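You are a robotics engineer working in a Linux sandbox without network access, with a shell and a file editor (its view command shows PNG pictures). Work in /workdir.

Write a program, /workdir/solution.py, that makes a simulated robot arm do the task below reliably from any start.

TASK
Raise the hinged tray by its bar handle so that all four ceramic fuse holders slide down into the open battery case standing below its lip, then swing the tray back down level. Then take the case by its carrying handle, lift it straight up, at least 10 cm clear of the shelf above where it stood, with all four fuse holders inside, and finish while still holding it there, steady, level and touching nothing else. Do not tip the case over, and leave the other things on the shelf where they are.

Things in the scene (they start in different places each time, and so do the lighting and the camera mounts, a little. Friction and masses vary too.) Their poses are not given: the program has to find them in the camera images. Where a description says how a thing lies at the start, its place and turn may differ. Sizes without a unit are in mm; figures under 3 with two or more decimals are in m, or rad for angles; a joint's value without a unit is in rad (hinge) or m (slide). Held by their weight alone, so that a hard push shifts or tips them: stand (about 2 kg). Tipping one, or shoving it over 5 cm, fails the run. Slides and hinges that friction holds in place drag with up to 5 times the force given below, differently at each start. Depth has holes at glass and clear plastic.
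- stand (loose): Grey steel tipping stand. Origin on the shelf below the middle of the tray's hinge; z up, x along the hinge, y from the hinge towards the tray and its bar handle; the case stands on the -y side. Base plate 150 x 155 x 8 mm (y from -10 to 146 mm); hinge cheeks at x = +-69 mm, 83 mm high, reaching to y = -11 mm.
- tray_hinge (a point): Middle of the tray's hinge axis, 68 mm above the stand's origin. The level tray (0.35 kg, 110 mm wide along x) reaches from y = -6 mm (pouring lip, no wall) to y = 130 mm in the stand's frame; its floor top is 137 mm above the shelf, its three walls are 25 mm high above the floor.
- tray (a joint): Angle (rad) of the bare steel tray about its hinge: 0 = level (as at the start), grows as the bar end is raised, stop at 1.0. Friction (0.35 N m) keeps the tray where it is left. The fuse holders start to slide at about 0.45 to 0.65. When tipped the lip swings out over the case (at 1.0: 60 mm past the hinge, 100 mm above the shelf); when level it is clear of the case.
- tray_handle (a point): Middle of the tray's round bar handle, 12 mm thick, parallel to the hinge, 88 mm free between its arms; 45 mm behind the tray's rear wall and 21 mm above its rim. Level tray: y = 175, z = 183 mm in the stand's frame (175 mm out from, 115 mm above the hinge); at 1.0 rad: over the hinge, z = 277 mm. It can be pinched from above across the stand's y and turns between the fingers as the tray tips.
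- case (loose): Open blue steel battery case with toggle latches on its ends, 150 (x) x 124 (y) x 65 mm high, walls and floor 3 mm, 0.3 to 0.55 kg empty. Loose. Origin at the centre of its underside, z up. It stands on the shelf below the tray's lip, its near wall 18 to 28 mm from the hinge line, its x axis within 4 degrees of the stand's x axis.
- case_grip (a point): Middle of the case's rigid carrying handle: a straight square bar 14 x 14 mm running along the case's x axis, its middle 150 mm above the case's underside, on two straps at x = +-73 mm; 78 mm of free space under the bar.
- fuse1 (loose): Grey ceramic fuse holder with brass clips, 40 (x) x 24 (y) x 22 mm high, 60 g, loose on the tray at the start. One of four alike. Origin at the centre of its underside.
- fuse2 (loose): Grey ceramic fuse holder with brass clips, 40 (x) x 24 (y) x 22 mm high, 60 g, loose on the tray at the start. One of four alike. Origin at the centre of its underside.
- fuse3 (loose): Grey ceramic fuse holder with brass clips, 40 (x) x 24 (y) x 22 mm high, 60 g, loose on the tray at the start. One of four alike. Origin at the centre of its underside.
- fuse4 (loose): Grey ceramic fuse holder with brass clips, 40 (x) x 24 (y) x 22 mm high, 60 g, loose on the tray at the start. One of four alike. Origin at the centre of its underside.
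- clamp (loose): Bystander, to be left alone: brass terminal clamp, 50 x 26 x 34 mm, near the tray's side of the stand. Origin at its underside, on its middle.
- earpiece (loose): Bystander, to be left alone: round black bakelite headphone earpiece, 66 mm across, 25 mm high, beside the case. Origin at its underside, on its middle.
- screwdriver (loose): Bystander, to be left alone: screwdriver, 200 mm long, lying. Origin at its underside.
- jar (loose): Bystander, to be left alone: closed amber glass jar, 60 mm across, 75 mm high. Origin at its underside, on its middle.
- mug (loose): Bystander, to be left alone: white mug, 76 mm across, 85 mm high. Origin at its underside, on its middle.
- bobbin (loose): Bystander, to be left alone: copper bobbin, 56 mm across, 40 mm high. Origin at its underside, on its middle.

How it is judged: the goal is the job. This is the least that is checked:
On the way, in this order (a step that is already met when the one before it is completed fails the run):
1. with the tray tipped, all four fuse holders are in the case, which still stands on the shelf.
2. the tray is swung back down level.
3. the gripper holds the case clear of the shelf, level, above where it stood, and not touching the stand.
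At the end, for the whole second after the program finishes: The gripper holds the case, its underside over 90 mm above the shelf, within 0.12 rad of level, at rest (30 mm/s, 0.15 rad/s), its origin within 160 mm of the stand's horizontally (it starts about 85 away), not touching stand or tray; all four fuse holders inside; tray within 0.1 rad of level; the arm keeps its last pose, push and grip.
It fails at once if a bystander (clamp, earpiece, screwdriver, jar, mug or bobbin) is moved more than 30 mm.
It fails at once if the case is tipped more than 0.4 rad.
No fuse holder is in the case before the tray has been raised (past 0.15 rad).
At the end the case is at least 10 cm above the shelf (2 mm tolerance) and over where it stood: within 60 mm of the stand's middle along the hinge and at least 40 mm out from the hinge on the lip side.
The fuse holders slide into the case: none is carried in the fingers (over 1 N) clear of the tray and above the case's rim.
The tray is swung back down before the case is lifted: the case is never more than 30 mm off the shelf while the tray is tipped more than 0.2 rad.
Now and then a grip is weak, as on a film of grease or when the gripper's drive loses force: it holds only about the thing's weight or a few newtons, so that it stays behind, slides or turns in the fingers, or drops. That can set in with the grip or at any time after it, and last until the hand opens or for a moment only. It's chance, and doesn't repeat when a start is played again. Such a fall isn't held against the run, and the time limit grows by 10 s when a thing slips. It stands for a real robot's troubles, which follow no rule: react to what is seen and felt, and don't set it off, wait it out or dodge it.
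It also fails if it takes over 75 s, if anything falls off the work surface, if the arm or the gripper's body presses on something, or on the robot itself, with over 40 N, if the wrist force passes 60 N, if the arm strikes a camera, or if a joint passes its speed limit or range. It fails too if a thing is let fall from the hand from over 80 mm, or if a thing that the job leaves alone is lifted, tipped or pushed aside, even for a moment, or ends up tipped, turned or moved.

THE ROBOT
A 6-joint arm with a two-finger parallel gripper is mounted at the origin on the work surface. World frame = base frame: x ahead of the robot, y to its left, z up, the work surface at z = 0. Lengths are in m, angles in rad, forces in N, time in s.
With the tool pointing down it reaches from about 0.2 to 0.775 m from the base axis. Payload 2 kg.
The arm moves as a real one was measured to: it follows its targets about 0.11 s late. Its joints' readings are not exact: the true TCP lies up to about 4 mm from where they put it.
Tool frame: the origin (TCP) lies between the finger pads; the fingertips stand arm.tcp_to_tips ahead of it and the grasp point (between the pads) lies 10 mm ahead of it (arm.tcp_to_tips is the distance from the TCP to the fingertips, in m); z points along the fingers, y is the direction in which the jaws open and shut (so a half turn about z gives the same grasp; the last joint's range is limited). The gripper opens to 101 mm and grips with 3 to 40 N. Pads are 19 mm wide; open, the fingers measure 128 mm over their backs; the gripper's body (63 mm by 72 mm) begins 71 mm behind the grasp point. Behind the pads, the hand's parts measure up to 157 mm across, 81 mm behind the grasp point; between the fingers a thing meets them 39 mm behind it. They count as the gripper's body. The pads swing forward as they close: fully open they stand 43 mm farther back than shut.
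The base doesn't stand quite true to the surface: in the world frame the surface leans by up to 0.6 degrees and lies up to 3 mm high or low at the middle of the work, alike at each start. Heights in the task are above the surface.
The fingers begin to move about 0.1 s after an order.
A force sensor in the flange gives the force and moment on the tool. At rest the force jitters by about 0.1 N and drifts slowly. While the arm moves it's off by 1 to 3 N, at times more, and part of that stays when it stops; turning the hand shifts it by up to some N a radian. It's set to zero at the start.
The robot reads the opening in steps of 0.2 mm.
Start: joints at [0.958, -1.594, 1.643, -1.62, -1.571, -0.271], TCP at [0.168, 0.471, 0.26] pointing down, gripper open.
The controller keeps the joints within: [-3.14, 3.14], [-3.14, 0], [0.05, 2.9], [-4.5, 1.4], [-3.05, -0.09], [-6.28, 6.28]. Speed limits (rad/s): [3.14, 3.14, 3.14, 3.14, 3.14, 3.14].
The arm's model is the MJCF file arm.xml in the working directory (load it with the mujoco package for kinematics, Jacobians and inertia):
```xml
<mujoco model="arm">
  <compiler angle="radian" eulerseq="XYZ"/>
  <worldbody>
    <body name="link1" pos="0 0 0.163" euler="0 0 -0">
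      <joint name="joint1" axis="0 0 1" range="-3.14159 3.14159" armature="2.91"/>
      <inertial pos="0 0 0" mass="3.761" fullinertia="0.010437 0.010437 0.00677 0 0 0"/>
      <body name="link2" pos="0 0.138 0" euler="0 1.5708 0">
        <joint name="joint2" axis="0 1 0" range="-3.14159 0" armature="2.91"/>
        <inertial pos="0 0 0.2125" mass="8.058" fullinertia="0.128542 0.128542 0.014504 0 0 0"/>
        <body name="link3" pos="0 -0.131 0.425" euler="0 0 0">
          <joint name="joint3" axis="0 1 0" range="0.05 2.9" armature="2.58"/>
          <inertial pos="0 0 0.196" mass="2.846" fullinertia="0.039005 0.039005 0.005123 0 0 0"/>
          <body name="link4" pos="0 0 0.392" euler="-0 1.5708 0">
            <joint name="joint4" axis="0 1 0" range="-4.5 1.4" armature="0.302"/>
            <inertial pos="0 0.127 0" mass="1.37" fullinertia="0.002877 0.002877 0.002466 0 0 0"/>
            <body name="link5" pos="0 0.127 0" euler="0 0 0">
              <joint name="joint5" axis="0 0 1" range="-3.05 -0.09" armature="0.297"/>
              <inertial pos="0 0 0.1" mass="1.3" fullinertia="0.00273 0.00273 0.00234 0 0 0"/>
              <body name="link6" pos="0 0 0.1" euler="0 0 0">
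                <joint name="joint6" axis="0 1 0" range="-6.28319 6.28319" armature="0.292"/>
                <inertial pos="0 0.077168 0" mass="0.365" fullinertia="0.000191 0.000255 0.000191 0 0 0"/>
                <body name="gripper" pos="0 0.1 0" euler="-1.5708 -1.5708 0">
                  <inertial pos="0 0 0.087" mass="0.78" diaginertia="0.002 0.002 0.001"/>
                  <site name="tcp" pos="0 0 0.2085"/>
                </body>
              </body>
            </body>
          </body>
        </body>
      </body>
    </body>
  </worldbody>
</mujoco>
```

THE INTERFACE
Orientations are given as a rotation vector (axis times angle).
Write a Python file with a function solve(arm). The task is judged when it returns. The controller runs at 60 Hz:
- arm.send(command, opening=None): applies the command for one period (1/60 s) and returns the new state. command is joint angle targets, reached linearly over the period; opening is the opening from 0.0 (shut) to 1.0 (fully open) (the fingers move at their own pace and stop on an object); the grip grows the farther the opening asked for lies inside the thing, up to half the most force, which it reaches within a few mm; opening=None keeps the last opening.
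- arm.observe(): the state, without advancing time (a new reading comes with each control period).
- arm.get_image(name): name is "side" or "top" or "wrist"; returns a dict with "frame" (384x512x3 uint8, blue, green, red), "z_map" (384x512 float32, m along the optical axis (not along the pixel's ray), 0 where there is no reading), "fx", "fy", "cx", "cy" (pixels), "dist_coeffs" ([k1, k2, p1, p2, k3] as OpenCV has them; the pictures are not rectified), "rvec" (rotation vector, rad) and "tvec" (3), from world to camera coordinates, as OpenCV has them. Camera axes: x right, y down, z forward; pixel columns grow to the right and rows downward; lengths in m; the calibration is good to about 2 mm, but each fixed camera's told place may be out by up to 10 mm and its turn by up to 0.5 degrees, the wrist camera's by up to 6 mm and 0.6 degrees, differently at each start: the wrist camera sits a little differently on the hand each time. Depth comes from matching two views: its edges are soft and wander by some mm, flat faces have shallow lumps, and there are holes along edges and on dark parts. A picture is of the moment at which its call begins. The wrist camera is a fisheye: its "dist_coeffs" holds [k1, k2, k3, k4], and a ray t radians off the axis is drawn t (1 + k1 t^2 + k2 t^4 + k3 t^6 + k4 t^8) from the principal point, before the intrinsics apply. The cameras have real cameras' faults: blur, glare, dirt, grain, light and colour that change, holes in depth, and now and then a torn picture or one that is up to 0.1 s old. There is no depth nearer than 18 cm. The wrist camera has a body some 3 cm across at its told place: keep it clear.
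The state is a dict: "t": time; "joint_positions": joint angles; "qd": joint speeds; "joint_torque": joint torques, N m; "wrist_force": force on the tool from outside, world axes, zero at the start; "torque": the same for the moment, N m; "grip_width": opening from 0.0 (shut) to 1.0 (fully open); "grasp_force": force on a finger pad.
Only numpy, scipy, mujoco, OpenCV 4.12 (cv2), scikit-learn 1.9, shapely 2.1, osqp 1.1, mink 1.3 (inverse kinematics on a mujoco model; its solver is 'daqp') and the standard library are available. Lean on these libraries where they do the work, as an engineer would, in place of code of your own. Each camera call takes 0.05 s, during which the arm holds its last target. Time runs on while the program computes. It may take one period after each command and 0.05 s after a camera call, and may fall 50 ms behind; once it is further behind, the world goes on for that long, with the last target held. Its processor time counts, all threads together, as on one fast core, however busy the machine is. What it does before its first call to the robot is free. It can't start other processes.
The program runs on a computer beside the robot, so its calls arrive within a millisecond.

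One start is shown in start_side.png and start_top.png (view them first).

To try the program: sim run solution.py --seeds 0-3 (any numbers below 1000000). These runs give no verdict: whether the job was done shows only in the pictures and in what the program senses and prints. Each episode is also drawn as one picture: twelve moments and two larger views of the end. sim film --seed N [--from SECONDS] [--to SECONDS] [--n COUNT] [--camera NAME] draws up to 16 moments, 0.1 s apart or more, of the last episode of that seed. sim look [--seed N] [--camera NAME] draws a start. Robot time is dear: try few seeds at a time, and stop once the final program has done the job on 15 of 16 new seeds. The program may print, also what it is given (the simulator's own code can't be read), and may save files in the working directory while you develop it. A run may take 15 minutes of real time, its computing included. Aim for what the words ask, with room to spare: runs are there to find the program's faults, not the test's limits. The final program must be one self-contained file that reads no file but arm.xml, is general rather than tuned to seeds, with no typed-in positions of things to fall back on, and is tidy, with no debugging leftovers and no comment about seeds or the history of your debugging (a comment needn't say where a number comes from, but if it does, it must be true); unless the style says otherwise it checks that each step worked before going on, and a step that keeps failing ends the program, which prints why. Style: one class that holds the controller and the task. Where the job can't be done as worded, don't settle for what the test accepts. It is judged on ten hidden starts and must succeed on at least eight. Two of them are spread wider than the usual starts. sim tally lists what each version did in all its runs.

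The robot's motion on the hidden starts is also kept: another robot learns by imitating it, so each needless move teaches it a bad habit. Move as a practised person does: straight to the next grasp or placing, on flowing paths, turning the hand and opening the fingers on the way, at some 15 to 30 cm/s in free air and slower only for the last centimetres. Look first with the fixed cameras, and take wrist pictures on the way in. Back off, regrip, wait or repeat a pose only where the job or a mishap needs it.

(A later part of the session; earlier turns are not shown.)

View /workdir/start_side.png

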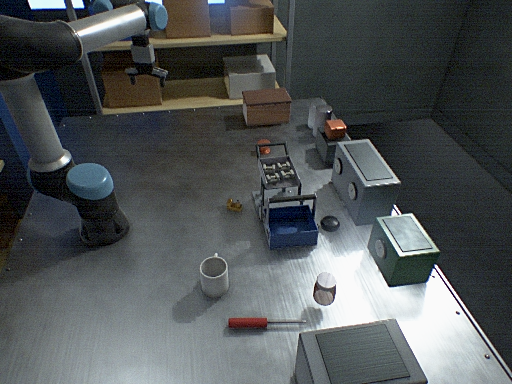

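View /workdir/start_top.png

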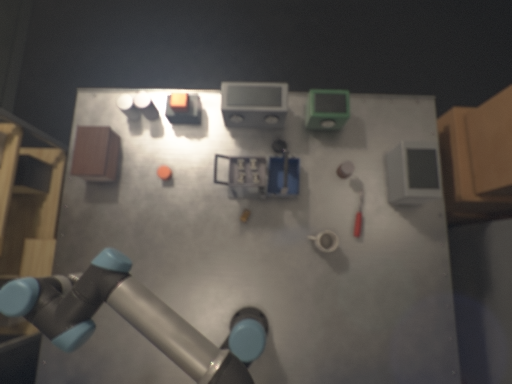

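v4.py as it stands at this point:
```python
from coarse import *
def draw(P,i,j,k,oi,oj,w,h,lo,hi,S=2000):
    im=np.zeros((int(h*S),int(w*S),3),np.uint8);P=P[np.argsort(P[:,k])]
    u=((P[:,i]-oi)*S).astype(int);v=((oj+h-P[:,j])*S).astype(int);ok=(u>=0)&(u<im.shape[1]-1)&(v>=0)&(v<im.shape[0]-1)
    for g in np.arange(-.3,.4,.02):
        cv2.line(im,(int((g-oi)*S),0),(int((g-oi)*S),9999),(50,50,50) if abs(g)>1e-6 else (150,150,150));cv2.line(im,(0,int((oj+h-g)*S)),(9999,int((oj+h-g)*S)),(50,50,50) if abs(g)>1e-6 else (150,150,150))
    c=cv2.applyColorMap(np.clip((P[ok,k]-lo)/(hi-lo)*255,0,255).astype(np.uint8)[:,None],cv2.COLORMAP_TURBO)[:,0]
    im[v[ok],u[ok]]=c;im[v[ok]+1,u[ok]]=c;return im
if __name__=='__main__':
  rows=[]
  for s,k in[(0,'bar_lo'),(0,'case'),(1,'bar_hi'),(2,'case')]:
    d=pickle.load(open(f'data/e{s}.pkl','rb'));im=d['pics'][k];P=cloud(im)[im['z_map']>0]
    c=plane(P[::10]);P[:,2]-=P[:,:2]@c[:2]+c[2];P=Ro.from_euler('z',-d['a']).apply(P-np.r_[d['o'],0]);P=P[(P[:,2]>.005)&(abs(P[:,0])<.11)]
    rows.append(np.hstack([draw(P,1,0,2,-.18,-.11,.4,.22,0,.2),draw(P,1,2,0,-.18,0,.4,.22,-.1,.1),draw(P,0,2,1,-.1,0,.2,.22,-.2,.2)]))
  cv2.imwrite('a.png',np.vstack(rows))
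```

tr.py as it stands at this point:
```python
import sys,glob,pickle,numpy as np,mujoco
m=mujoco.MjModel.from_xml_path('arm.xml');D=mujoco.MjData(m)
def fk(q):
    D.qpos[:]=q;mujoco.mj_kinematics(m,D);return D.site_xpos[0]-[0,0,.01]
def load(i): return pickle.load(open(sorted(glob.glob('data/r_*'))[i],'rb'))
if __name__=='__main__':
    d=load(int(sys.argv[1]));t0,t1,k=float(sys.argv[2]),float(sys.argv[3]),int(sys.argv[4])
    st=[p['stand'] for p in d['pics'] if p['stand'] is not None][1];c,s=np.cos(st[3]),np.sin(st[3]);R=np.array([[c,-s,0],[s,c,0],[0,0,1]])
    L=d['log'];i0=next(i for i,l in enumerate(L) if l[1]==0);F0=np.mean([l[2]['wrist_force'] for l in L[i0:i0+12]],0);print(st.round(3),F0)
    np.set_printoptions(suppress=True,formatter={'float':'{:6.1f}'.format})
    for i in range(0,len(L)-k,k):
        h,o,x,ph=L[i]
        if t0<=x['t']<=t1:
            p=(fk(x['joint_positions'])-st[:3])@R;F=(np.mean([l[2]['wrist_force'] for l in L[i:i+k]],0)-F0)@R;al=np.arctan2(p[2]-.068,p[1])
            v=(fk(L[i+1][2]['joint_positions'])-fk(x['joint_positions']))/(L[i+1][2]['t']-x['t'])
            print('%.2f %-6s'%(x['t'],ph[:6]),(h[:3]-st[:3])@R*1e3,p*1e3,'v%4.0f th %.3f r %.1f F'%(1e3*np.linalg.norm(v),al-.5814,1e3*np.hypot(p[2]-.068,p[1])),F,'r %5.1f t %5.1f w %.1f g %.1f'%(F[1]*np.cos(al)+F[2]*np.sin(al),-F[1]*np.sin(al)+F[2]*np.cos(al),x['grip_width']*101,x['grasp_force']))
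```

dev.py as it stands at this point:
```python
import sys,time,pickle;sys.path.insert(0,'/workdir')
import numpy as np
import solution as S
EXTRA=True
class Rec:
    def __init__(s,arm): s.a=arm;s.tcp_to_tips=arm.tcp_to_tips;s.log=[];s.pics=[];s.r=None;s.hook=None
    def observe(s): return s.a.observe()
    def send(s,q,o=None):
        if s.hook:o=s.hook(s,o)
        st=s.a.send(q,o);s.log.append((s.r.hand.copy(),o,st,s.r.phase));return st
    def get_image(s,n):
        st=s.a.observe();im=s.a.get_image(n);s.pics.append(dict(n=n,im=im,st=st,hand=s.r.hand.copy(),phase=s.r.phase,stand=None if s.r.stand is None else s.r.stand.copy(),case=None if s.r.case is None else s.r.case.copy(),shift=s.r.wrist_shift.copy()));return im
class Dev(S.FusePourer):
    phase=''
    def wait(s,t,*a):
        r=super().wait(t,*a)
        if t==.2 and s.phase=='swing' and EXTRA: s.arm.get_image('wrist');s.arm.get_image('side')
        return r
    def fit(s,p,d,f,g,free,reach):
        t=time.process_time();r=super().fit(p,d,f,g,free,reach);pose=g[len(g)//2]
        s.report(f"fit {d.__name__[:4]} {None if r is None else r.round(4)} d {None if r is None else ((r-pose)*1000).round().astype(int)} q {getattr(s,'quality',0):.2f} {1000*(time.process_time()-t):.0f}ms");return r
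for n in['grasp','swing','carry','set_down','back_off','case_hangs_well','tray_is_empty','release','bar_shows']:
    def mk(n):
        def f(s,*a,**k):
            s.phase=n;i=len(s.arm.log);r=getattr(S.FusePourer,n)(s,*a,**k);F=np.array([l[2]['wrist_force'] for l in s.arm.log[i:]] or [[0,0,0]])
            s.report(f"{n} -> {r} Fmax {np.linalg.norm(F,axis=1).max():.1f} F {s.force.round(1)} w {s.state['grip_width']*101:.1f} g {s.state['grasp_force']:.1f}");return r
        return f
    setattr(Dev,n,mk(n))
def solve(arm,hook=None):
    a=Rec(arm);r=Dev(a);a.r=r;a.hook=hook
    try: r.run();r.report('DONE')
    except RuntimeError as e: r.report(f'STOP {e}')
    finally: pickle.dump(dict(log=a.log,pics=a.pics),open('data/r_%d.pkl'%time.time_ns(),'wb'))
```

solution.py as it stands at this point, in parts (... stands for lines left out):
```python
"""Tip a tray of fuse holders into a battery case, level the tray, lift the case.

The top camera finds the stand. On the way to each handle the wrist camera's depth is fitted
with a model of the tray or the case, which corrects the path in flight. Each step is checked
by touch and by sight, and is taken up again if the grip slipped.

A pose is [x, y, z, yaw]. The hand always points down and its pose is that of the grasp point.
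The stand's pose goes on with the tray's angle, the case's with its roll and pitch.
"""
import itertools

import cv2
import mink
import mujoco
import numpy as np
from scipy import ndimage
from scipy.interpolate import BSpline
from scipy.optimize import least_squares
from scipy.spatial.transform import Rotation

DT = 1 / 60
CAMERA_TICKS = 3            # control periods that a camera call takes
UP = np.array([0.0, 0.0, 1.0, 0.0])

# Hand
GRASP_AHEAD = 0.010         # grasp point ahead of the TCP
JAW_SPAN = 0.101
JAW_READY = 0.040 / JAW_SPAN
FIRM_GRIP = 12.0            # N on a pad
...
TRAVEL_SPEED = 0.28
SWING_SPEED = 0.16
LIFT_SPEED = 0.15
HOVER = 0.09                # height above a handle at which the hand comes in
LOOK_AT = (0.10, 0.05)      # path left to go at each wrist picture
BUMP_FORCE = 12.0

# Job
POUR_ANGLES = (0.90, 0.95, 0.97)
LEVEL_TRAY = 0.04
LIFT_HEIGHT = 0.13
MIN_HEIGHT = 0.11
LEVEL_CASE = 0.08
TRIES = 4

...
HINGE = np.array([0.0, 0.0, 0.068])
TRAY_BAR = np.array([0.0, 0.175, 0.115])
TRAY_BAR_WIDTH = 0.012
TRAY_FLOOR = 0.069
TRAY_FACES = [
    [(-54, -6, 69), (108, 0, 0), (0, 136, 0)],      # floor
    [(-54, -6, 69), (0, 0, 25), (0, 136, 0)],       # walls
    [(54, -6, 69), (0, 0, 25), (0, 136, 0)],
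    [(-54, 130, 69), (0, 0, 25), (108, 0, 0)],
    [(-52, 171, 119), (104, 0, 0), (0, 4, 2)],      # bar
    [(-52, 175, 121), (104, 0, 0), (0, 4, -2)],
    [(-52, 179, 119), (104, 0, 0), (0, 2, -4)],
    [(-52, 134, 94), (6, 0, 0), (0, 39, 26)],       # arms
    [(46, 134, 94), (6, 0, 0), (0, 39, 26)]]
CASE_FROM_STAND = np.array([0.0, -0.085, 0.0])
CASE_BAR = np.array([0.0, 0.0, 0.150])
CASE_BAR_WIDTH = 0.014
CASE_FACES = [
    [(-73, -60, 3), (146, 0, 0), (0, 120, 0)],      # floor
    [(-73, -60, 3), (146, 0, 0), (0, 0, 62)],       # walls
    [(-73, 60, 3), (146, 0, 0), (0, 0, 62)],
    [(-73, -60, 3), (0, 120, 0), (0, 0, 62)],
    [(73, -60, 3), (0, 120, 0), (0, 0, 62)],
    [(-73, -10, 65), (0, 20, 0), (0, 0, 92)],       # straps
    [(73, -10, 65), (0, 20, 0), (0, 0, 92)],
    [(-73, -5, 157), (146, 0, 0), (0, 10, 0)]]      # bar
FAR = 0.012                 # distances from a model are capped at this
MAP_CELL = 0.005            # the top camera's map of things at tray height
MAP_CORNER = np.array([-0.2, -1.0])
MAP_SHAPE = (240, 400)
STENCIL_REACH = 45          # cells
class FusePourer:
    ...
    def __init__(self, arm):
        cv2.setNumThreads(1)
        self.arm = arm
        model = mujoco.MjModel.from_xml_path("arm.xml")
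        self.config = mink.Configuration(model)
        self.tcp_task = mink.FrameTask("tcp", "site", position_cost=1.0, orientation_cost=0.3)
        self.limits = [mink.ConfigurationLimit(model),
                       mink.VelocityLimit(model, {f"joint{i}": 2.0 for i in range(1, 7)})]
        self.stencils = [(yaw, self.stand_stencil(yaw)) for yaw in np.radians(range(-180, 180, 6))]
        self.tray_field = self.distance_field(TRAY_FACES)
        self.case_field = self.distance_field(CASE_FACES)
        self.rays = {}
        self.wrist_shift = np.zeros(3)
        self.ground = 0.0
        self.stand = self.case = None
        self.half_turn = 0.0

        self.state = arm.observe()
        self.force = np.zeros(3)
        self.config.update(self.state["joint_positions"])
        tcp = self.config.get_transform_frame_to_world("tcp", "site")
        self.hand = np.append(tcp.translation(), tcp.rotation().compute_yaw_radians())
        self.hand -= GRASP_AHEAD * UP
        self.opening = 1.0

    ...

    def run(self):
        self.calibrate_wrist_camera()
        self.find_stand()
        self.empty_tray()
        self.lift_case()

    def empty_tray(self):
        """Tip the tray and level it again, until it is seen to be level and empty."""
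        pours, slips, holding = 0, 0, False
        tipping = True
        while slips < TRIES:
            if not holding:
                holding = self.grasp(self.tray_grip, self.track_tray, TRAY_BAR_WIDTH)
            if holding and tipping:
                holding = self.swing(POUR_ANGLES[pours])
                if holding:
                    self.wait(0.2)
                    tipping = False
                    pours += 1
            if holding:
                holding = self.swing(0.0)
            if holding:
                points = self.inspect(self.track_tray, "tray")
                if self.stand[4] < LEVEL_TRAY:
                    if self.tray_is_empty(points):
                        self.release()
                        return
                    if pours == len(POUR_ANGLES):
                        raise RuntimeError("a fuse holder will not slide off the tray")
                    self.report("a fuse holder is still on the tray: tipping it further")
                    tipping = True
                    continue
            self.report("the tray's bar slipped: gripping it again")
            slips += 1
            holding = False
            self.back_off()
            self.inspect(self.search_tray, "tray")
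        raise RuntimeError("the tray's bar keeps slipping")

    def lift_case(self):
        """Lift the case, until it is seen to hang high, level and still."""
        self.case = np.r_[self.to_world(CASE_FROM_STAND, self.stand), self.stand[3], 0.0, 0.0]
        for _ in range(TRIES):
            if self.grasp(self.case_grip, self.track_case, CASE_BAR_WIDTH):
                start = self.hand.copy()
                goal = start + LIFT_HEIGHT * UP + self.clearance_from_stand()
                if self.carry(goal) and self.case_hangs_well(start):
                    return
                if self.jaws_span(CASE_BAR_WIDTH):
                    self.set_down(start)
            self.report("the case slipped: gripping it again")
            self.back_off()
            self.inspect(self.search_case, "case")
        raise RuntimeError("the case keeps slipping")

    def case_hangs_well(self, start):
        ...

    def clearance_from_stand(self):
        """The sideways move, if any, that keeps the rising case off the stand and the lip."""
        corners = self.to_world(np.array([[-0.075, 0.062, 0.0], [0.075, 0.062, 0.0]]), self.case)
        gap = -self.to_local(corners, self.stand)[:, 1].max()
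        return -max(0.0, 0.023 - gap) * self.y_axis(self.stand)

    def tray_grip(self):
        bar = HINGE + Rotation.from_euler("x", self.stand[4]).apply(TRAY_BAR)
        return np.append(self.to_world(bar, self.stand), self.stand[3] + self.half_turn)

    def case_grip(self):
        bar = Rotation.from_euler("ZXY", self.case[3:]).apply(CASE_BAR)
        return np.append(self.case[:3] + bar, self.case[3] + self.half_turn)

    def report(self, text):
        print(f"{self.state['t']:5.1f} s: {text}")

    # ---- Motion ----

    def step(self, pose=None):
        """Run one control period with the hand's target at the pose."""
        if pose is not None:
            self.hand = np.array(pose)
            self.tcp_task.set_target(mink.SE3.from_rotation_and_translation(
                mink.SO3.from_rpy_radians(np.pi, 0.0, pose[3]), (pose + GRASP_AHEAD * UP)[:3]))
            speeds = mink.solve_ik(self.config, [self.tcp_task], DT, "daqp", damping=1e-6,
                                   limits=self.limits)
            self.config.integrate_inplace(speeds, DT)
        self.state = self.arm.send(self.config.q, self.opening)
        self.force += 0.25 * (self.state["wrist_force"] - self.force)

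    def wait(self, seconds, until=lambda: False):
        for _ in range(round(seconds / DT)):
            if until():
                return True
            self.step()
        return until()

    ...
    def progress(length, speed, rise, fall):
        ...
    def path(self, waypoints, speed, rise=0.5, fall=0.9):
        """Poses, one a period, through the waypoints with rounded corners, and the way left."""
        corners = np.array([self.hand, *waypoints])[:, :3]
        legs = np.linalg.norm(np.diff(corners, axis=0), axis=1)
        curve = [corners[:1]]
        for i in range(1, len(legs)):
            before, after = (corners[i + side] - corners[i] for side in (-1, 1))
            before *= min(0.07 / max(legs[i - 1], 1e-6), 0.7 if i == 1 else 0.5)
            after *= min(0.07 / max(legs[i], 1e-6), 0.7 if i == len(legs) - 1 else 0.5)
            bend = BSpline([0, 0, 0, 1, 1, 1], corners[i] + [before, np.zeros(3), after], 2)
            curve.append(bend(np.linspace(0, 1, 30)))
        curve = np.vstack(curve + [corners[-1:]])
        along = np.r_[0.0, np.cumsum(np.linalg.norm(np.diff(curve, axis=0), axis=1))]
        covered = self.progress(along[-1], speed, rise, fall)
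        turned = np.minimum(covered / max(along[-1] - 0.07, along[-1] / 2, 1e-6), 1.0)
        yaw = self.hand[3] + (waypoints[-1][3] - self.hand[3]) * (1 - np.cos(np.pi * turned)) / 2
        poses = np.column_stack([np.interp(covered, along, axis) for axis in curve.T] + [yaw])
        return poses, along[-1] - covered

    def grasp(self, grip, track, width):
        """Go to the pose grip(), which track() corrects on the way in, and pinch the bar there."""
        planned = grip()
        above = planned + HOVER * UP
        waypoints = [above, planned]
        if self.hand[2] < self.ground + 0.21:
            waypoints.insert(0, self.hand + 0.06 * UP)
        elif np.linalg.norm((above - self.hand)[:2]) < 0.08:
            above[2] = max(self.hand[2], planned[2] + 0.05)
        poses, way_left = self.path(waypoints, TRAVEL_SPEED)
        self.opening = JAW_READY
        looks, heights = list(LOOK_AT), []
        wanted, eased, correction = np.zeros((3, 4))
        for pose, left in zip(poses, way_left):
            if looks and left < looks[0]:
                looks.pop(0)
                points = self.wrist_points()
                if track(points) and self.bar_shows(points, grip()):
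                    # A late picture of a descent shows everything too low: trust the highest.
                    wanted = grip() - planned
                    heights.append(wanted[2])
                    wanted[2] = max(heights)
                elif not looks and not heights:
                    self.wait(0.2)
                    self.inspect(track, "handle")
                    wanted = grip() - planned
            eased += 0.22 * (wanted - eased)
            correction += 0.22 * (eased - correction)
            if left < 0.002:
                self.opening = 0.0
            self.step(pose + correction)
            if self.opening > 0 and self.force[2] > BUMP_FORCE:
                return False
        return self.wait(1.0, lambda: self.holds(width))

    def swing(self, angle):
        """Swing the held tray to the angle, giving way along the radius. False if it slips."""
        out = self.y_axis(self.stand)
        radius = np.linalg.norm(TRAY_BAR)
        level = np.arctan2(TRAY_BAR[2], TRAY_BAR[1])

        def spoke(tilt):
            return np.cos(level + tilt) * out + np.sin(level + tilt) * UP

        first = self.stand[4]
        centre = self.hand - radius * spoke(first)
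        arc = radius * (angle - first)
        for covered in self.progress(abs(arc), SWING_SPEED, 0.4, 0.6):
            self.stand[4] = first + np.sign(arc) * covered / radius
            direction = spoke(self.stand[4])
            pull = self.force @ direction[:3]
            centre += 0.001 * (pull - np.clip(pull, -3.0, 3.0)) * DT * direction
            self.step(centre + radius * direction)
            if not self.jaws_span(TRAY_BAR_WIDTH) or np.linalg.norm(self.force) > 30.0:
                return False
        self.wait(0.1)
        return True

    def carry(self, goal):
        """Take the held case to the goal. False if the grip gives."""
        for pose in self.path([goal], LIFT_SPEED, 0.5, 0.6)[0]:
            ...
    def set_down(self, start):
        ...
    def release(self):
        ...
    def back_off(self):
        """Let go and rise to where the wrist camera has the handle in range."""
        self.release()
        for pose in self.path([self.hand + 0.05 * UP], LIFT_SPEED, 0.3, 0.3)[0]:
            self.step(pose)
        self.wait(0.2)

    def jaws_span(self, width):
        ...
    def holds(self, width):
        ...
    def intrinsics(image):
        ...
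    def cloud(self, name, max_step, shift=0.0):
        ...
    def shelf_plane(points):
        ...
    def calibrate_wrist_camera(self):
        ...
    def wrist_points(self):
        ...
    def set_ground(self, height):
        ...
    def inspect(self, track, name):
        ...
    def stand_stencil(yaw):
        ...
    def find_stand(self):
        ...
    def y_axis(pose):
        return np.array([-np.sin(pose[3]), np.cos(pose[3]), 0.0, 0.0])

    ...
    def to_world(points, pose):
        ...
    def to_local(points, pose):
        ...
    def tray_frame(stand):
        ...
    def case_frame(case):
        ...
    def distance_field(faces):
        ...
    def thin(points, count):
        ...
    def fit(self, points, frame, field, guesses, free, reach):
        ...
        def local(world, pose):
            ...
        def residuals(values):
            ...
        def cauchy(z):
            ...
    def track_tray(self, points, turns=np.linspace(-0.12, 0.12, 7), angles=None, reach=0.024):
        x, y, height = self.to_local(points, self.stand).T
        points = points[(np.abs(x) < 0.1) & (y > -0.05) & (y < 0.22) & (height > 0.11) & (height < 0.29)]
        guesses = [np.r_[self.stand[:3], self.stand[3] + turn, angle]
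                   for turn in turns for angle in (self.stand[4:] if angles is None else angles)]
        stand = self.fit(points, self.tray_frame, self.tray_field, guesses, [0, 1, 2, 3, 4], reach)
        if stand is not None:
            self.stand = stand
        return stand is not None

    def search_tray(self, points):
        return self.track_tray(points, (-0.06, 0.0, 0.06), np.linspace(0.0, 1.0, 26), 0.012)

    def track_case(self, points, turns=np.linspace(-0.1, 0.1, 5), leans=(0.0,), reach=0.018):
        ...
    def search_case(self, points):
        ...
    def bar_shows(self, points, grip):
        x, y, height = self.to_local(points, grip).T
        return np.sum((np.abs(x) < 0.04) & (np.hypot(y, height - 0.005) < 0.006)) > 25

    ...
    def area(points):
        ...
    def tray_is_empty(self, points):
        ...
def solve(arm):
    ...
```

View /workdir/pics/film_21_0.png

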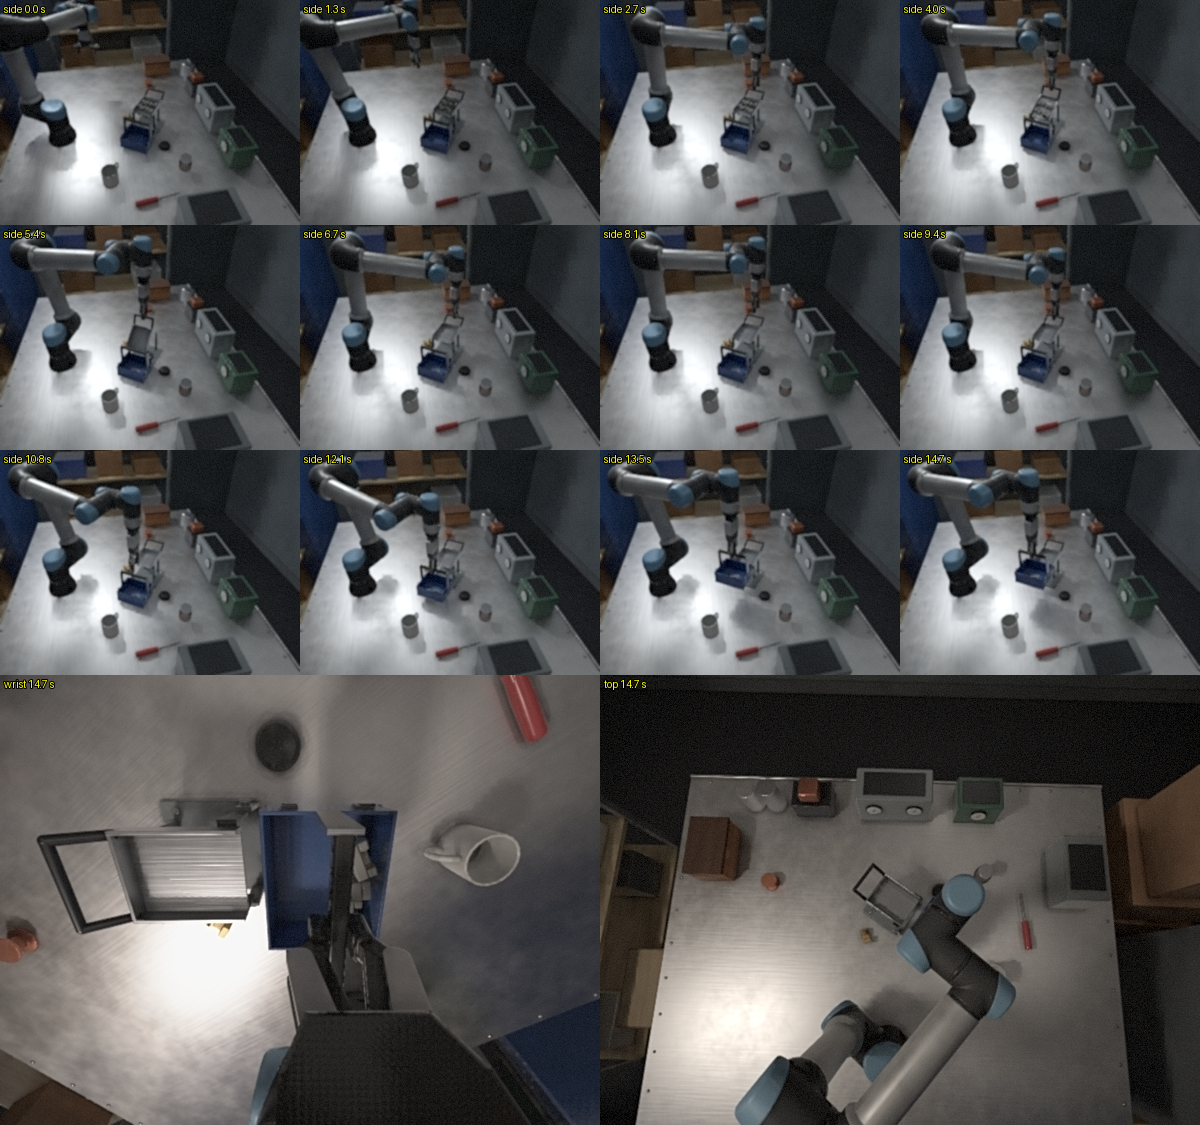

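```bash
cd /workdir; sim film --seed 0 --from 4.0 --to 5.5 --n 16 --camera wrist; cp $(ls -t pics/*|head -1) b.png; cat > v6.py <<'E'
from v4 import *
from tr import load
import sys
rows=[]
for i in map(int,sys.argv[1:]):
    d=load(i);st=[p['stand'] for p in d['pics'] if p['stand'] is not None][2]
    ps=[p for p in d['pics'] if p['phase']=='swing'][:2]
    r=[]
    im=ps[0]['im'];P=cloud(im)[im['z_map']>0];c=plane(P[::10]);P[:,2]-=P[:,:2]@c[:2]+c[2];P=Ro.from_euler('z',-st[3]).apply(P-np.r_[st[:2],0]);P=P[(P[:,2]>.005)&(abs(P[:,0])<.11)]
    s=ps[1]['im'];u,v=proj(s,st[:3]+[0,0,.12])[0].astype(int)
    rows.append(np.hstack([im['frame'],hm(im,0,.3),draw(P,1,2,0,-.2,0,.4,.3,-.1,.1,1280),cv2.resize(s['frame'][v-64:v+64,u-64:u+64],None,fx=3,fy=3)]))
cv2.imwrite('a.png',np.vstack(rows))
E
python v6.py 0 1
```

View /workdir/b.png

View /workdir/a.png

```text
picture: /workdir/pics/part_0_0.png
```

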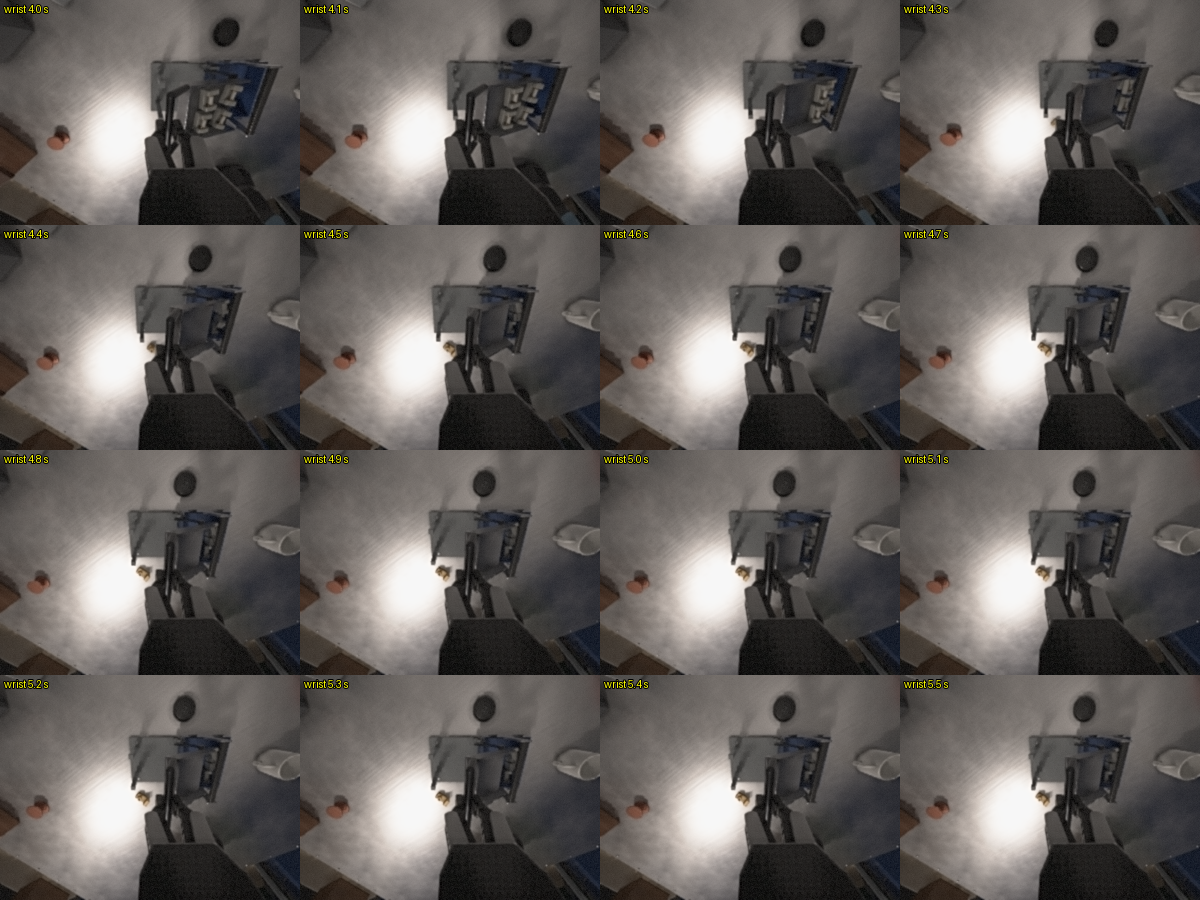

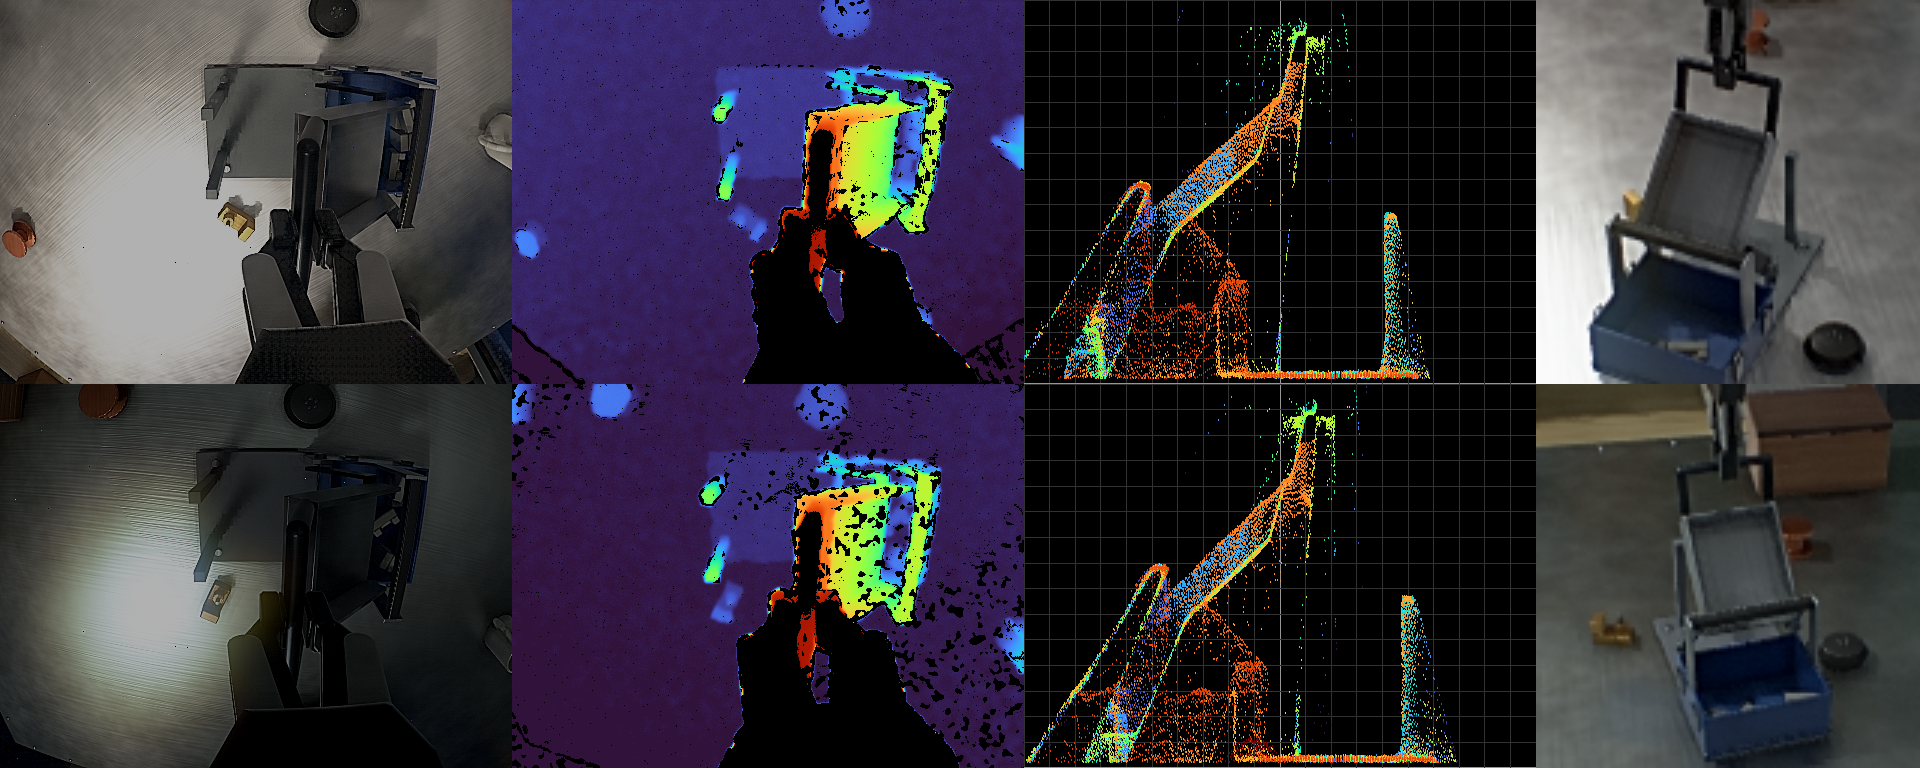

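```bash
cd /workdir; cat > tq.py <<'E'
from tr import *
for i in(0,1):
    d=load(i);st=[p['stand'] for p in d['pics'] if p['stand'] is not None][1];c,s=np.cos(st[3]),np.sin(st[3]);R=np.array([[c,-s,0],[s,c,0],[0,0,1]])
    L=d['log'];i0=next(i for i,l in enumerate(L) if l[1]==0);W=np.array([np.r_[l[2]['wrist_force']@R,l[2]['torque']@R] for l in L]);W-=W[i0+3:i0+12].mean(0)
    np.set_printoptions(suppress=True,precision=2)
    for j in range(i0,i0+240,12): w=W[j:j+12].mean(0);print('%.2f'%L[j][2]['t'],w,W[j:j+12].std(0)[[1,3]],'M %.2f'%(w[3]-.2185*w[1]))
E
python tq.py
```

```text
2.87 [ 0.06 -0.16  0.01 -0.    0.    0.  ] [0.59 0.01] M 0.03
3.07 [-0.12  0.36  0.81  0.12  0.12 -0.02] [0.63 0.3 ] M 0.04
3.27 [-0.14  2.32 -2.96  0.87  0.01 -0.05] [1.2  0.43] M 0.36
3.47 [-0.77  3.74 -7.89  1.36  0.05 -0.04] [0.79 0.04] M 0.54
3.67 [-0.26  3.38 -6.63  1.32  0.08 -0.05] [0.56 0.04] M 0.58
3.87 [-1.1   3.98 -6.77  1.4   0.1  -0.05] [0.54 0.05] M 0.53
4.07 [ 0.    3.9  -3.55  1.63  0.18 -0.04] [0.63 0.08] M 0.77
4.27 [-0.83  3.86 -4.76  1.36  0.02 -0.03] [1.01 0.32] M 0.52
4.47 [-0.5   5.03 -3.08  1.73  0.04 -0.01] [0.99 0.35] M 0.63
4.67 [ 0.02  2.99 -6.94  1.4  -0.07 -0.  ] [1.08 0.41] M 0.75
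4.87 [-1.46  3.17 -7.95  1.16  0.28  0.  ] [1.69 0.47] M 0.47
5.07 [-1.96  4.04 -6.07  1.48  0.41 -0.01] [0.22 0.01] M 0.60
5.37 [-2.6  -1.69 -1.7  -0.26  0.68  0.02] [4.24 1.25] M 0.11
5.57 [-0.52 -6.02  0.86 -1.65  0.09  0.04] [0.6  0.05] M -0.33
5.77 [ 0.37 -5.78  3.61 -1.83  0.05  0.02] [0.81 0.07] M -0.56
5.97 [-0.61 -4.94  3.   -1.86  0.05  0.02] [0.8  0.05] M -0.78
6.17 [-0.76 -6.37  2.92 -1.85  0.05  0.02] [0.61 0.05] M -0.45
6.37 [-0.98 -6.26  2.07 -1.84  0.02  0.02] [0.74 0.06] M -0.47
6.57 [-1.01 -5.18  7.38 -1.74  0.35  0.02] [1.78 0.47] M -0.61
6.77 [-8.17  0.89 39.33  0.45  2.52  0.02] [4.21 1.38] M 0.26
2.00 [ 0.08  0.04  0.11 -0.   -0.    0.  ] [0.28 0.01] M -0.01
2.20 [-0.36 -1.17  1.96 -0.34  0.23 -0.01] [1.24 0.48] M -0.09
2.40 [-0.08  1.19 -2.15  0.27  0.03 -0.04] [2.15 0.62] M 0.01
2.60 [ 0.03  4.04 -5.1   1.35  0.02 -0.05] [0.35 0.12] M 0.47
2.80 [-0.86  3.94 -4.98  1.38  0.13 -0.06] [0.58 0.04] M 0.52
3.00 [-0.43  3.89 -4.74  1.47  0.14 -0.05] [0.5  0.05] M 0.62
3.20 [-0.36  4.31 -4.54  1.47  0.14 -0.05] [0.75 0.14] M 0.53
3.40 [-0.23  3.94 -3.71  1.23  0.07 -0.02] [0.64 0.06] M 0.37
3.60 [ 0.38  3.97 -4.18  1.35 -0.01 -0.04] [0.84 0.21] M 0.48
3.80 [-0.3   5.15 -0.08  1.84  0.13 -0.05] [0.27 0.04] M 0.71
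4.00 [-0.07  5.72 -0.26  1.89  0.02 -0.02] [0.22 0.04] M 0.64
4.20 [ 0.    5.78 -0.18  1.93  0.   -0.03] [0.16 0.  ] M 0.67
4.50 [-0.21  0.07 -0.06  0.2   0.15 -0.01] [4.53 1.31] M 0.18
4.70 [ 0.52 -5.78 -0.83 -1.58 -0.02  0.01] [0.7  0.17] M -0.32
4.90 [-0.51 -5.29  3.32 -1.64 -0.03  0.01] [0.85 0.11] M -0.49
5.10 [ 0.35 -4.78  2.2  -1.73 -0.01  0.02] [0.59 0.03] M -0.69
5.30 [-0.34 -5.34  1.78 -1.72  0.04  0.01] [0.64 0.03] M -0.56
5.50 [ 0.56 -4.91  2.29 -1.75  0.02  0.01] [0.61 0.02] M -0.68
5.70 [ 0.22 -4.54  1.71 -1.7  -0.06  0.01] [0.59 0.05] M -0.71
5.90 [-9.31  0.4  40.58  0.23  2.96  0.01] [2.14 0.94] M 0.14
```

```bash
cd /workdir; python - <<'E'
s=open('solution.py').read()
def sub(a,b,n=1):
    global s
    assert s.count(a)>=1,a
    s=s.replace(a,b)
def between(a,b,new):
    global s
    i=s.index(a);j=s.index(b,i);s=s[:i]+new+s[j:]
sub('''A pose is [x, y, z, yaw]. The hand always points down and its pose is that of the grasp point.
The stand's pose goes on with the tray's angle, the case's with its roll and pitch.''','''A pose starts with x, y, z and yaw. The hand's is that of the grasp point and goes on with its
lean from pointing down, the stand's with the tray's angle, the case's with its roll and pitch.''')
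sub("UP = np.array([0.0, 0.0, 1.0, 0.0])","UP = np.array([0.0, 0.0, 1.0, 0.0, 0.0])")
sub("np.append(tcp.translation(), tcp.rotation().compute_yaw_radians())","np.r_[tcp.translation(), tcp.rotation().compute_yaw_radians(), 0.0]")
sub("POUR_ANGLES = (0.90, 0.95, 0.97)","POUR_ANGLE = 0.76\nSTEEPEST = 0.96\nMAX_SHOVE = 0.04")
sub("np.array([-np.sin(pose[3]), np.cos(pose[3]), 0.0, 0.0])","np.array([-np.sin(pose[3]), np.cos(pose[3]), 0.0, 0.0, 0.0])")
between("    def empty_tray","    def lift_case",'''    def empty_tray(self):
        """Tip the tray until it is seen to be empty, then bring it back until it is seen level."""
        angle, holding = POUR_ANGLE, False
        for _ in range(12):
            holding = holding or self.grasp(self.tray_grip, self.track_tray, TRAY_BAR_WIDTH)
            holding = holding and self.swing(angle)
            if not holding:
                self.report("the tray's bar slipped: gripping it again")
                self.back_off()
                self.inspect(self.search_tray, "tray")
                continue
            self.wait(0.2 if angle else 0.1)
            points = self.inspect(self.search_tray, "tray")
            if not self.tray_is_empty(points):
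                angle = min(max(self.stand[4] + 0.1, POUR_ANGLE), STEEPEST)
            elif angle:
                angle = 0.0
            elif self.stand[4] < LEVEL_TRAY:
                self.release()
                return
        raise RuntimeError("the tray's bar keeps slipping")

''')
between("    def tray_grip","    def report",'''    def tray_grip(self):
        """The hand's pose on the tray's bar, leaning as far as the tray is tipped."""
        hinge, axes = self.tray_frame(self.stand)
        return np.r_[hinge + axes @ TRAY_BAR, self.stand[3] + self.half_turn,
                     self.stand[4] * np.cos(self.half_turn)]

    def case_grip(self):
        origin, axes = self.case_frame(self.case)
        return np.r_[origin + axes @ CASE_BAR, self.case[3] + self.half_turn, 0.0]

''')
sub('''                mink.SO3.from_rpy_radians(np.pi, 0.0, pose[3]), (pose + GRASP_AHEAD * UP)[:3]))''','''                mink.SO3.from_rpy_radians(np.pi + pose[4], 0.0, pose[3]),
                (pose + GRASP_AHEAD * self.backward(pose))[:3]))''')
sub('''    def wait(self, seconds''','''    def backward(self, pose):
        """The direction from the fingertips to the wrist."""
        return np.cos(pose[4]) * UP - np.sin(pose[4]) * self.y_axis(pose)

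    def wait(self, seconds''')
between("        yaw = self.hand[3] + (way","        return poses, along",'''        angles = self.hand[3:] + np.outer((1 - np.cos(np.pi * turned)) / 2, (waypoints[-1] - self.hand)[3:])
        poses = np.column_stack([np.interp(covered, along, axis) for axis in curve.T] + [angles])
''')
between("        above = planned + HOVER","        poses, way_left",'''        if np.linalg.norm((planned - self.hand)[:3]) < 0.15:
            waypoints = [planned + 0.04 * self.backward(planned), planned]
        else:
            waypoints = [planned + HOVER * UP, planned]
            if self.hand[2] < self.ground + 0.21:
                waypoints.insert(0, self.hand + 0.06 * UP)
''')
sub("np.zeros((3, 4))","np.zeros((3, 5))")
between("    def swing","    def carry",'''    def swing(self, angle):
        """Turn the hand and the tray as one about the hinge. False if the bar slips out.

        The stand slides at a few newtons. A hand that turns with the tray keeps the bar from
        rolling in the pads, which would add to the hinge's drag and haul the stand along.
        """
        hinge, axes = self.tray_frame(self.stand)
        start, first = self.hand.copy(), self.stand[4]
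        radius = np.linalg.norm(TRAY_BAR)
        for covered in self.progress(radius * abs(angle - first), SWING_SPEED, 0.5, 0.8):
            turn = np.copysign(covered / radius, angle - first)
            place = hinge + Rotation.from_rotvec(turn * axes[:, 0]).apply(start[:3] - hinge)
            self.stand[4] = first + turn
            self.step(np.r_[place, start[3], start[4] + turn * np.cos(self.half_turn)])
            if not self.jaws_span(TRAY_BAR_WIDTH):
                return False
            if self.force[2] > 20.0 and self.stand[4] < 0.1:
                break
        return True

''')
sub("self.path([self.hand + 0.05 * UP], LIFT","self.path([self.hand + 0.05 * self.backward(self.hand)], LIFT")
sub('''        x, y, height = self.to_local(points, grip).T
        return np.sum((np.abs(x) < 0.04) & (np.hypot(y, height - 0.005) < 0.006)) > 25''','''        x, y, height = self.to_local(points, grip + 0.005 * self.backward(grip)).T
        return np.sum((np.abs(x) < 0.04) & (np.hypot(y, height) < 0.006)) > 25''')
sub("return self.track_tray(points, (-0.06, 0.0, 0.06), np.linspace(0.0, 1.0, 26), 0.012)","return self.track_tray(points, (0.0,), np.linspace(0.0, 1.0, 26), 0.036)")
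sub("(y > -0.05) & (y < 0.22) & (height > 0.11)","(y > -0.08) & (y < 0.22) & (height > 0.1)")
open('solution.py','w').write(s)
E
sed -i 's/^EXTRA=True/EXTRA=False/; s/^import solution as S/import solution as S\nnp.set_printoptions(suppress=True)/' dev.py; rm data/r_*; sim run dev.py --seeds 0-3 | grep -v bar_shows
```

```text
seed 0: ran (15.42 s, 0.05 s of it while the program computed)
  peaks (forces smoothed over 0.04 s; joint_speed as a share of its limit): {'wrist_N': 19.05, 'joint_speed': 0.33}
  printed:
      2.1 s: fit tray [ 0.4474 -0.0487  0.0061 -0.6007 -0.0028] d [-8 -9  0 28 -3] q 0.85 36ms
      2.4 s: fit tray [ 0.4483 -0.0491  0.0059 -0.5965 -0.0012] d [1 0 0 4 2] q 0.85 34ms
      3.2 s: grasp -> True Fmax 10.3 F [ 4.1 -7.   0.8] w 10.7 g 18.0
      4.8 s: swing -> True Fmax 18.1 F [  4.1  -7.1 -15.2] w 10.5 g 18.1
      5.0 s: fit tray [ 0.445  -0.0521  0.0038 -0.6003  0.7354] d [ -3  -3  -1  -4 215] q 0.93 155ms
      5.0 s: tray_is_empty -> True Fmax 0.0 F [  4.1  -7.  -16.5] w 10.5 g 18.1
      6.8 s: swing -> True Fmax 23.4 F [ 7.6 -2.   8.2] w 10.5 g 20.3
      6.9 s: fit tray [ 0.4497 -0.0517  0.0053 -0.5758  0.0029] d [   5    0    1   24 -517] q 0.94 132ms
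      6.9 s: tray_is_empty -> True Fmax 0.0 F [ 6.9 -1.9  7.9] w 10.5 g 20.2
      7.1 s: release -> None Fmax 10.7 F [ 3.9 -5.9  1.5] w 22.0 g 0.0
      8.3 s: fit case [ 0.4022 -0.1226  0.0049 -0.5845  0.      0.    ] d [-1  0  0 -9  0  0] q 0.92 44ms
      8.6 s: fit case [ 0.4025 -0.1233  0.0051 -0.5911  0.      0.    ] d [ 0 -1  0 -7  0  0] q 0.90 19ms
      9.3 s: grasp -> True Fmax 14.1 F [ 3.4 -8.9  2. ] w 13.3 g 17.6
      9.8 s: carry -> False Fmax 10.4 F [ 3.7 -7.5 -2.9] w 8.5 g 0.0
      9.8 s: the case slipped: gripping it again
     10.1 s: release -> None Fmax 8.7 F [ 3.6 -7.  -0.5] w 22.0 g 0.0
     11.0 s: back_off -> None Fmax 10.5 F [ 3.5 -7.2 -0.3] w 40.1 g 0.0
     11.0 s: fit case [ 0.4027 -0.1223  0.0052 -0.5899  0.      0.    ] d [ 0  1 -1  1  0  0] q 0.91 108ms
     11.0 s: fit case [ 0.403  -0.1222  0.0053 -0.5837  0.      0.    ] d [0 0 0 6 0 0] q 0.87 20ms
     11.4 s: fit case [ 0.4033 -0.1223  0.0051 -0.59    0.      0.    ] d [ 0  0  0 -6  0  0] q 0.88 20ms
     12.2 s: grasp -> True Fmax 11.2 F [ 3.5 -8.4  1.5] w 13.3 g 17.6
     13.6 s: carry -> True Fmax 12.5 F [ 3.6 -7.4 -5.8] w 13.3 g 17.8
     13.8 s: fit case [ 0.4032 -0.122   0.1295 -0.5899  0.      0.    ] d [ 1  2 -6  0  0  0] q 0.95 20ms
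     14.1 s: fit case [ 0.4028 -0.1215  0.1288 -0.5945  0.      0.    ] d [ 0  1 -1 -5  0  0] q 0.92 20ms
     14.1 s: case_hangs_well -> True Fmax 11.0 F [ 3.2 -7.2 -5.7] w 12.5 g 26.3
     14.1 s: DONE
seed 1: ran (11.65 s)
  peaks (forces smoothed over 0.04 s; joint_speed as a share of its limit): {'wrist_N': 9.94, 'joint_speed': 0.37}
  printed:
      1.3 s: fit tray [ 0.4681  0.168   0.0029  0.1488 -0.0028] d [  8 -17   1  44  -3] q 0.83 36ms
      1.5 s: fit tray [ 0.4686  0.1677  0.0027  0.1545 -0.0009] d [1 0 0 6 2] q 0.84 33ms
      2.3 s: grasp -> True Fmax 9.1 F [-4.  -1.3  2. ] w 10.9 g 17.7
      4.0 s: swing -> True Fmax 12.6 F [ -4.7   1.2 -11.4] w 10.7 g 17.7
      4.2 s: fit tray [0.4681 0.1658 0.0022 0.1474 0.7479] d [ -1  -2   0  -7 228] q 0.96 150ms
      4.2 s: tray_is_empty -> True Fmax 0.0 F [ -4.2   1.5 -12.8] w 10.7 g 17.8
      5.9 s: swing -> True Fmax 14.0 F [-1.4  2.   4.4] w 10.7 g 19.2
      6.0 s: fit tray [0.4706 0.1675 0.0027 0.1648 0.0045] d [   2    2    0   17 -515] q 0.94 124ms
      6.0 s: tray_is_empty -> True Fmax 0.0 F [-2.3  2.4  4.6] w 10.7 g 19.2
      6.2 s: release -> None Fmax 6.5 F [-3.9  0.8  1.2] w 20.0 g 0.0
      7.4 s: fit case [0.4767 0.0721 0.0027 0.1261 0.     0.    ] d [ -8 -11   0 -39   0   0] q 0.91 20ms
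      7.6 s: fit case [0.4773 0.072  0.003  0.123  0.     0.    ] d [ 1  0  0 -3  0  0] q 0.90 21ms
      8.4 s: grasp -> True Fmax 8.0 F [-3.6 -1.6  1.9] w 13.3 g 17.8
      9.8 s: carry -> True Fmax 9.3 F [-4.  -0.2 -5. ] w 13.3 g 17.8
     10.1 s: fit case [0.4764 0.0743 0.1325 0.1264 0.     0.    ] d [-1  2  0  3  0  0] q 0.94 24ms
     10.3 s: fit case [0.4765 0.0745 0.1326 0.1241 0.     0.    ] d [ 0  0  0 -2  0  0] q 0.92 20ms
     10.3 s: case_hangs_well -> True Fmax 7.9 F [-4.  -0.3 -6.4] w 13.3 g 17.8
     10.3 s: DONE
seed 2: ran (12.45 s)
  peaks (forces smoothed over 0.04 s; joint_speed as a share of its limit): {'wrist_N': 15.29, 'joint_speed': 0.27}
  printed:
      2.1 s: fit tray [ 0.594  -0.0408  0.0024  0.1205 -0.0014] d [-11  -6   1  16  -1] q 0.85 36ms
      2.4 s: fit tray [ 0.5946 -0.0403  0.0021  0.1246  0.0007] d [1 1 0 4 2] q 0.82 32ms
      3.2 s: grasp -> True Fmax 11.0 F [-1.3  0.5  2.2] w 10.9 g 17.9
      4.8 s: swing -> True Fmax 15.4 F [ -0.5  -0.1 -14.9] w 10.7 g 17.9
      5.0 s: fit tray [ 0.5957 -0.0497  0.0017  0.1233  0.7126] d [  1  -9   0  -1 193] q 0.95 150ms
      5.0 s: tray_is_empty -> True Fmax 0.0 F [ -0.5  -0.3 -16.3] w 10.7 g 18.0
      6.7 s: swing -> True Fmax 16.6 F [-0.6  2.7  6.4] w 10.7 g 19.9
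      6.8 s: fit tray [ 0.5965 -0.0465  0.002   0.1299  0.0081] d [   1    3    0    7 -512] q 0.96 120ms
      6.8 s: tray_is_empty -> True Fmax 0.0 F [-0.2  3.1  6.5] w 10.7 g 19.9
      7.0 s: release -> None Fmax 8.0 F [-0.6  0.1  1.8] w 20.0 g 0.0
      8.2 s: fit case [ 0.6089 -0.1351  0.0026  0.0681  0.      0.    ] d [  1  -4   0 -62   0   0] q 0.90 19ms
      8.4 s: fit case [ 0.61   -0.1344  0.0028  0.065   0.      0.    ] d [ 1  1  0 -3  0  0] q 0.87 20ms
      9.2 s: grasp -> True Fmax 7.1 F [-1.1 -2.4  0.1] w 13.3 g 18.4
     10.7 s: carry -> True Fmax 8.0 F [-0.9 -1.1 -5.8] w 13.3 g 18.2
     10.8 s: fit case [ 0.6101 -0.1338  0.1322  0.0703  0.      0.    ] d [ 0  1 -1  5  0  0] q 0.94 20ms
     11.1 s: fit case [ 0.6103 -0.1338  0.1322  0.0755  0.      0.    ] d [0 0 0 5 0 0] q 0.93 20ms
     11.1 s: case_hangs_well -> True Fmax 6.3 F [-0.6 -1.2 -6. ] w 13.3 g 18.2
     11.1 s: DONE
seed 3: ran (11.88 s)
  peaks (forces smoothed over 0.04 s; joint_speed as a share of its limit): {'wrist_N': 10.47, 'joint_speed': 0.32}
  printed:
      1.5 s: fit tray [0.4438 0.0695 0.0049 0.0576 0.0013] d [ 4  5  0 58  1] q 0.85 32ms
      1.8 s: fit tray [0.4434 0.0694 0.0049 0.0524 0.0008] d [ 0  0  0 -5  0] q 0.82 28ms
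      2.5 s: grasp -> True Fmax 11.6 F [-0.2 -4.7  1.9] w 10.7 g 17.8
      4.2 s: swing -> True Fmax 10.9 F [ -1.3  -0.7 -10. ] w 10.7 g 17.7
      4.4 s: fit tray [0.4431 0.0682 0.0039 0.063  0.7497] d [  0  -1   0  11 230] q 0.94 151ms
      4.4 s: tray_is_empty -> True Fmax 0.0 F [ -1.3  -0.6 -11. ] w 10.7 g 17.7
      6.1 s: swing -> True Fmax 11.8 F [0.4 3.9 4.3] w 10.7 g 19.2
      6.2 s: fit tray [0.4444 0.0693 0.0049 0.0765 0.001 ] d [   1    1    0   14 -519] q 0.94 128ms
      6.2 s: tray_is_empty -> True Fmax 0.0 F [-0.9  2.9  7.8] w 10.7 g 19.6
      6.4 s: release -> None Fmax 9.6 F [-0.1 -0.3  1.2] w 22.0 g 0.0
      7.6 s: fit case [ 0.4418 -0.0237  0.005   0.0354  0.      0.    ] d [ -9  -8   0 -41   0   0] q 0.90 20ms
      7.9 s: fit case [ 0.442  -0.0238  0.0054  0.0173  0.      0.    ] d [  0   0   0 -18   0   0] q 0.91 20ms
      8.7 s: grasp -> True Fmax 7.4 F [ 0.1 -2.7  0.8] w 13.3 g 17.5
     10.1 s: carry -> True Fmax 10.2 F [ 0.1 -1.1 -8.3] w 13.3 g 18.0
     10.3 s: fit case [ 0.4416 -0.0218  0.1348  0.0126  0.      0.    ] d [ 0  2 -1 -5  0  0] q 0.92 20ms
     10.5 s: fit case [ 0.4418 -0.0217  0.1348  0.0188  0.      0.    ] d [0 0 0 6 0 0] q 0.93 16ms
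     10.5 s: case_hangs_well -> True Fmax 9.0 F [ 0.  -1.9 -8.4] w 13.3 g 18.0
     10.5 s: DONE
seed 0 drawn, picture: /workdir/pics/film_25_0.png
seed 1 drawn, picture: /workdir/pics/film_25_1.png
seed 2 drawn, picture: /workdir/pics/film_25_2.png
seed 3 drawn, picture: /workdir/pics/film_25_3.png
4 run
```

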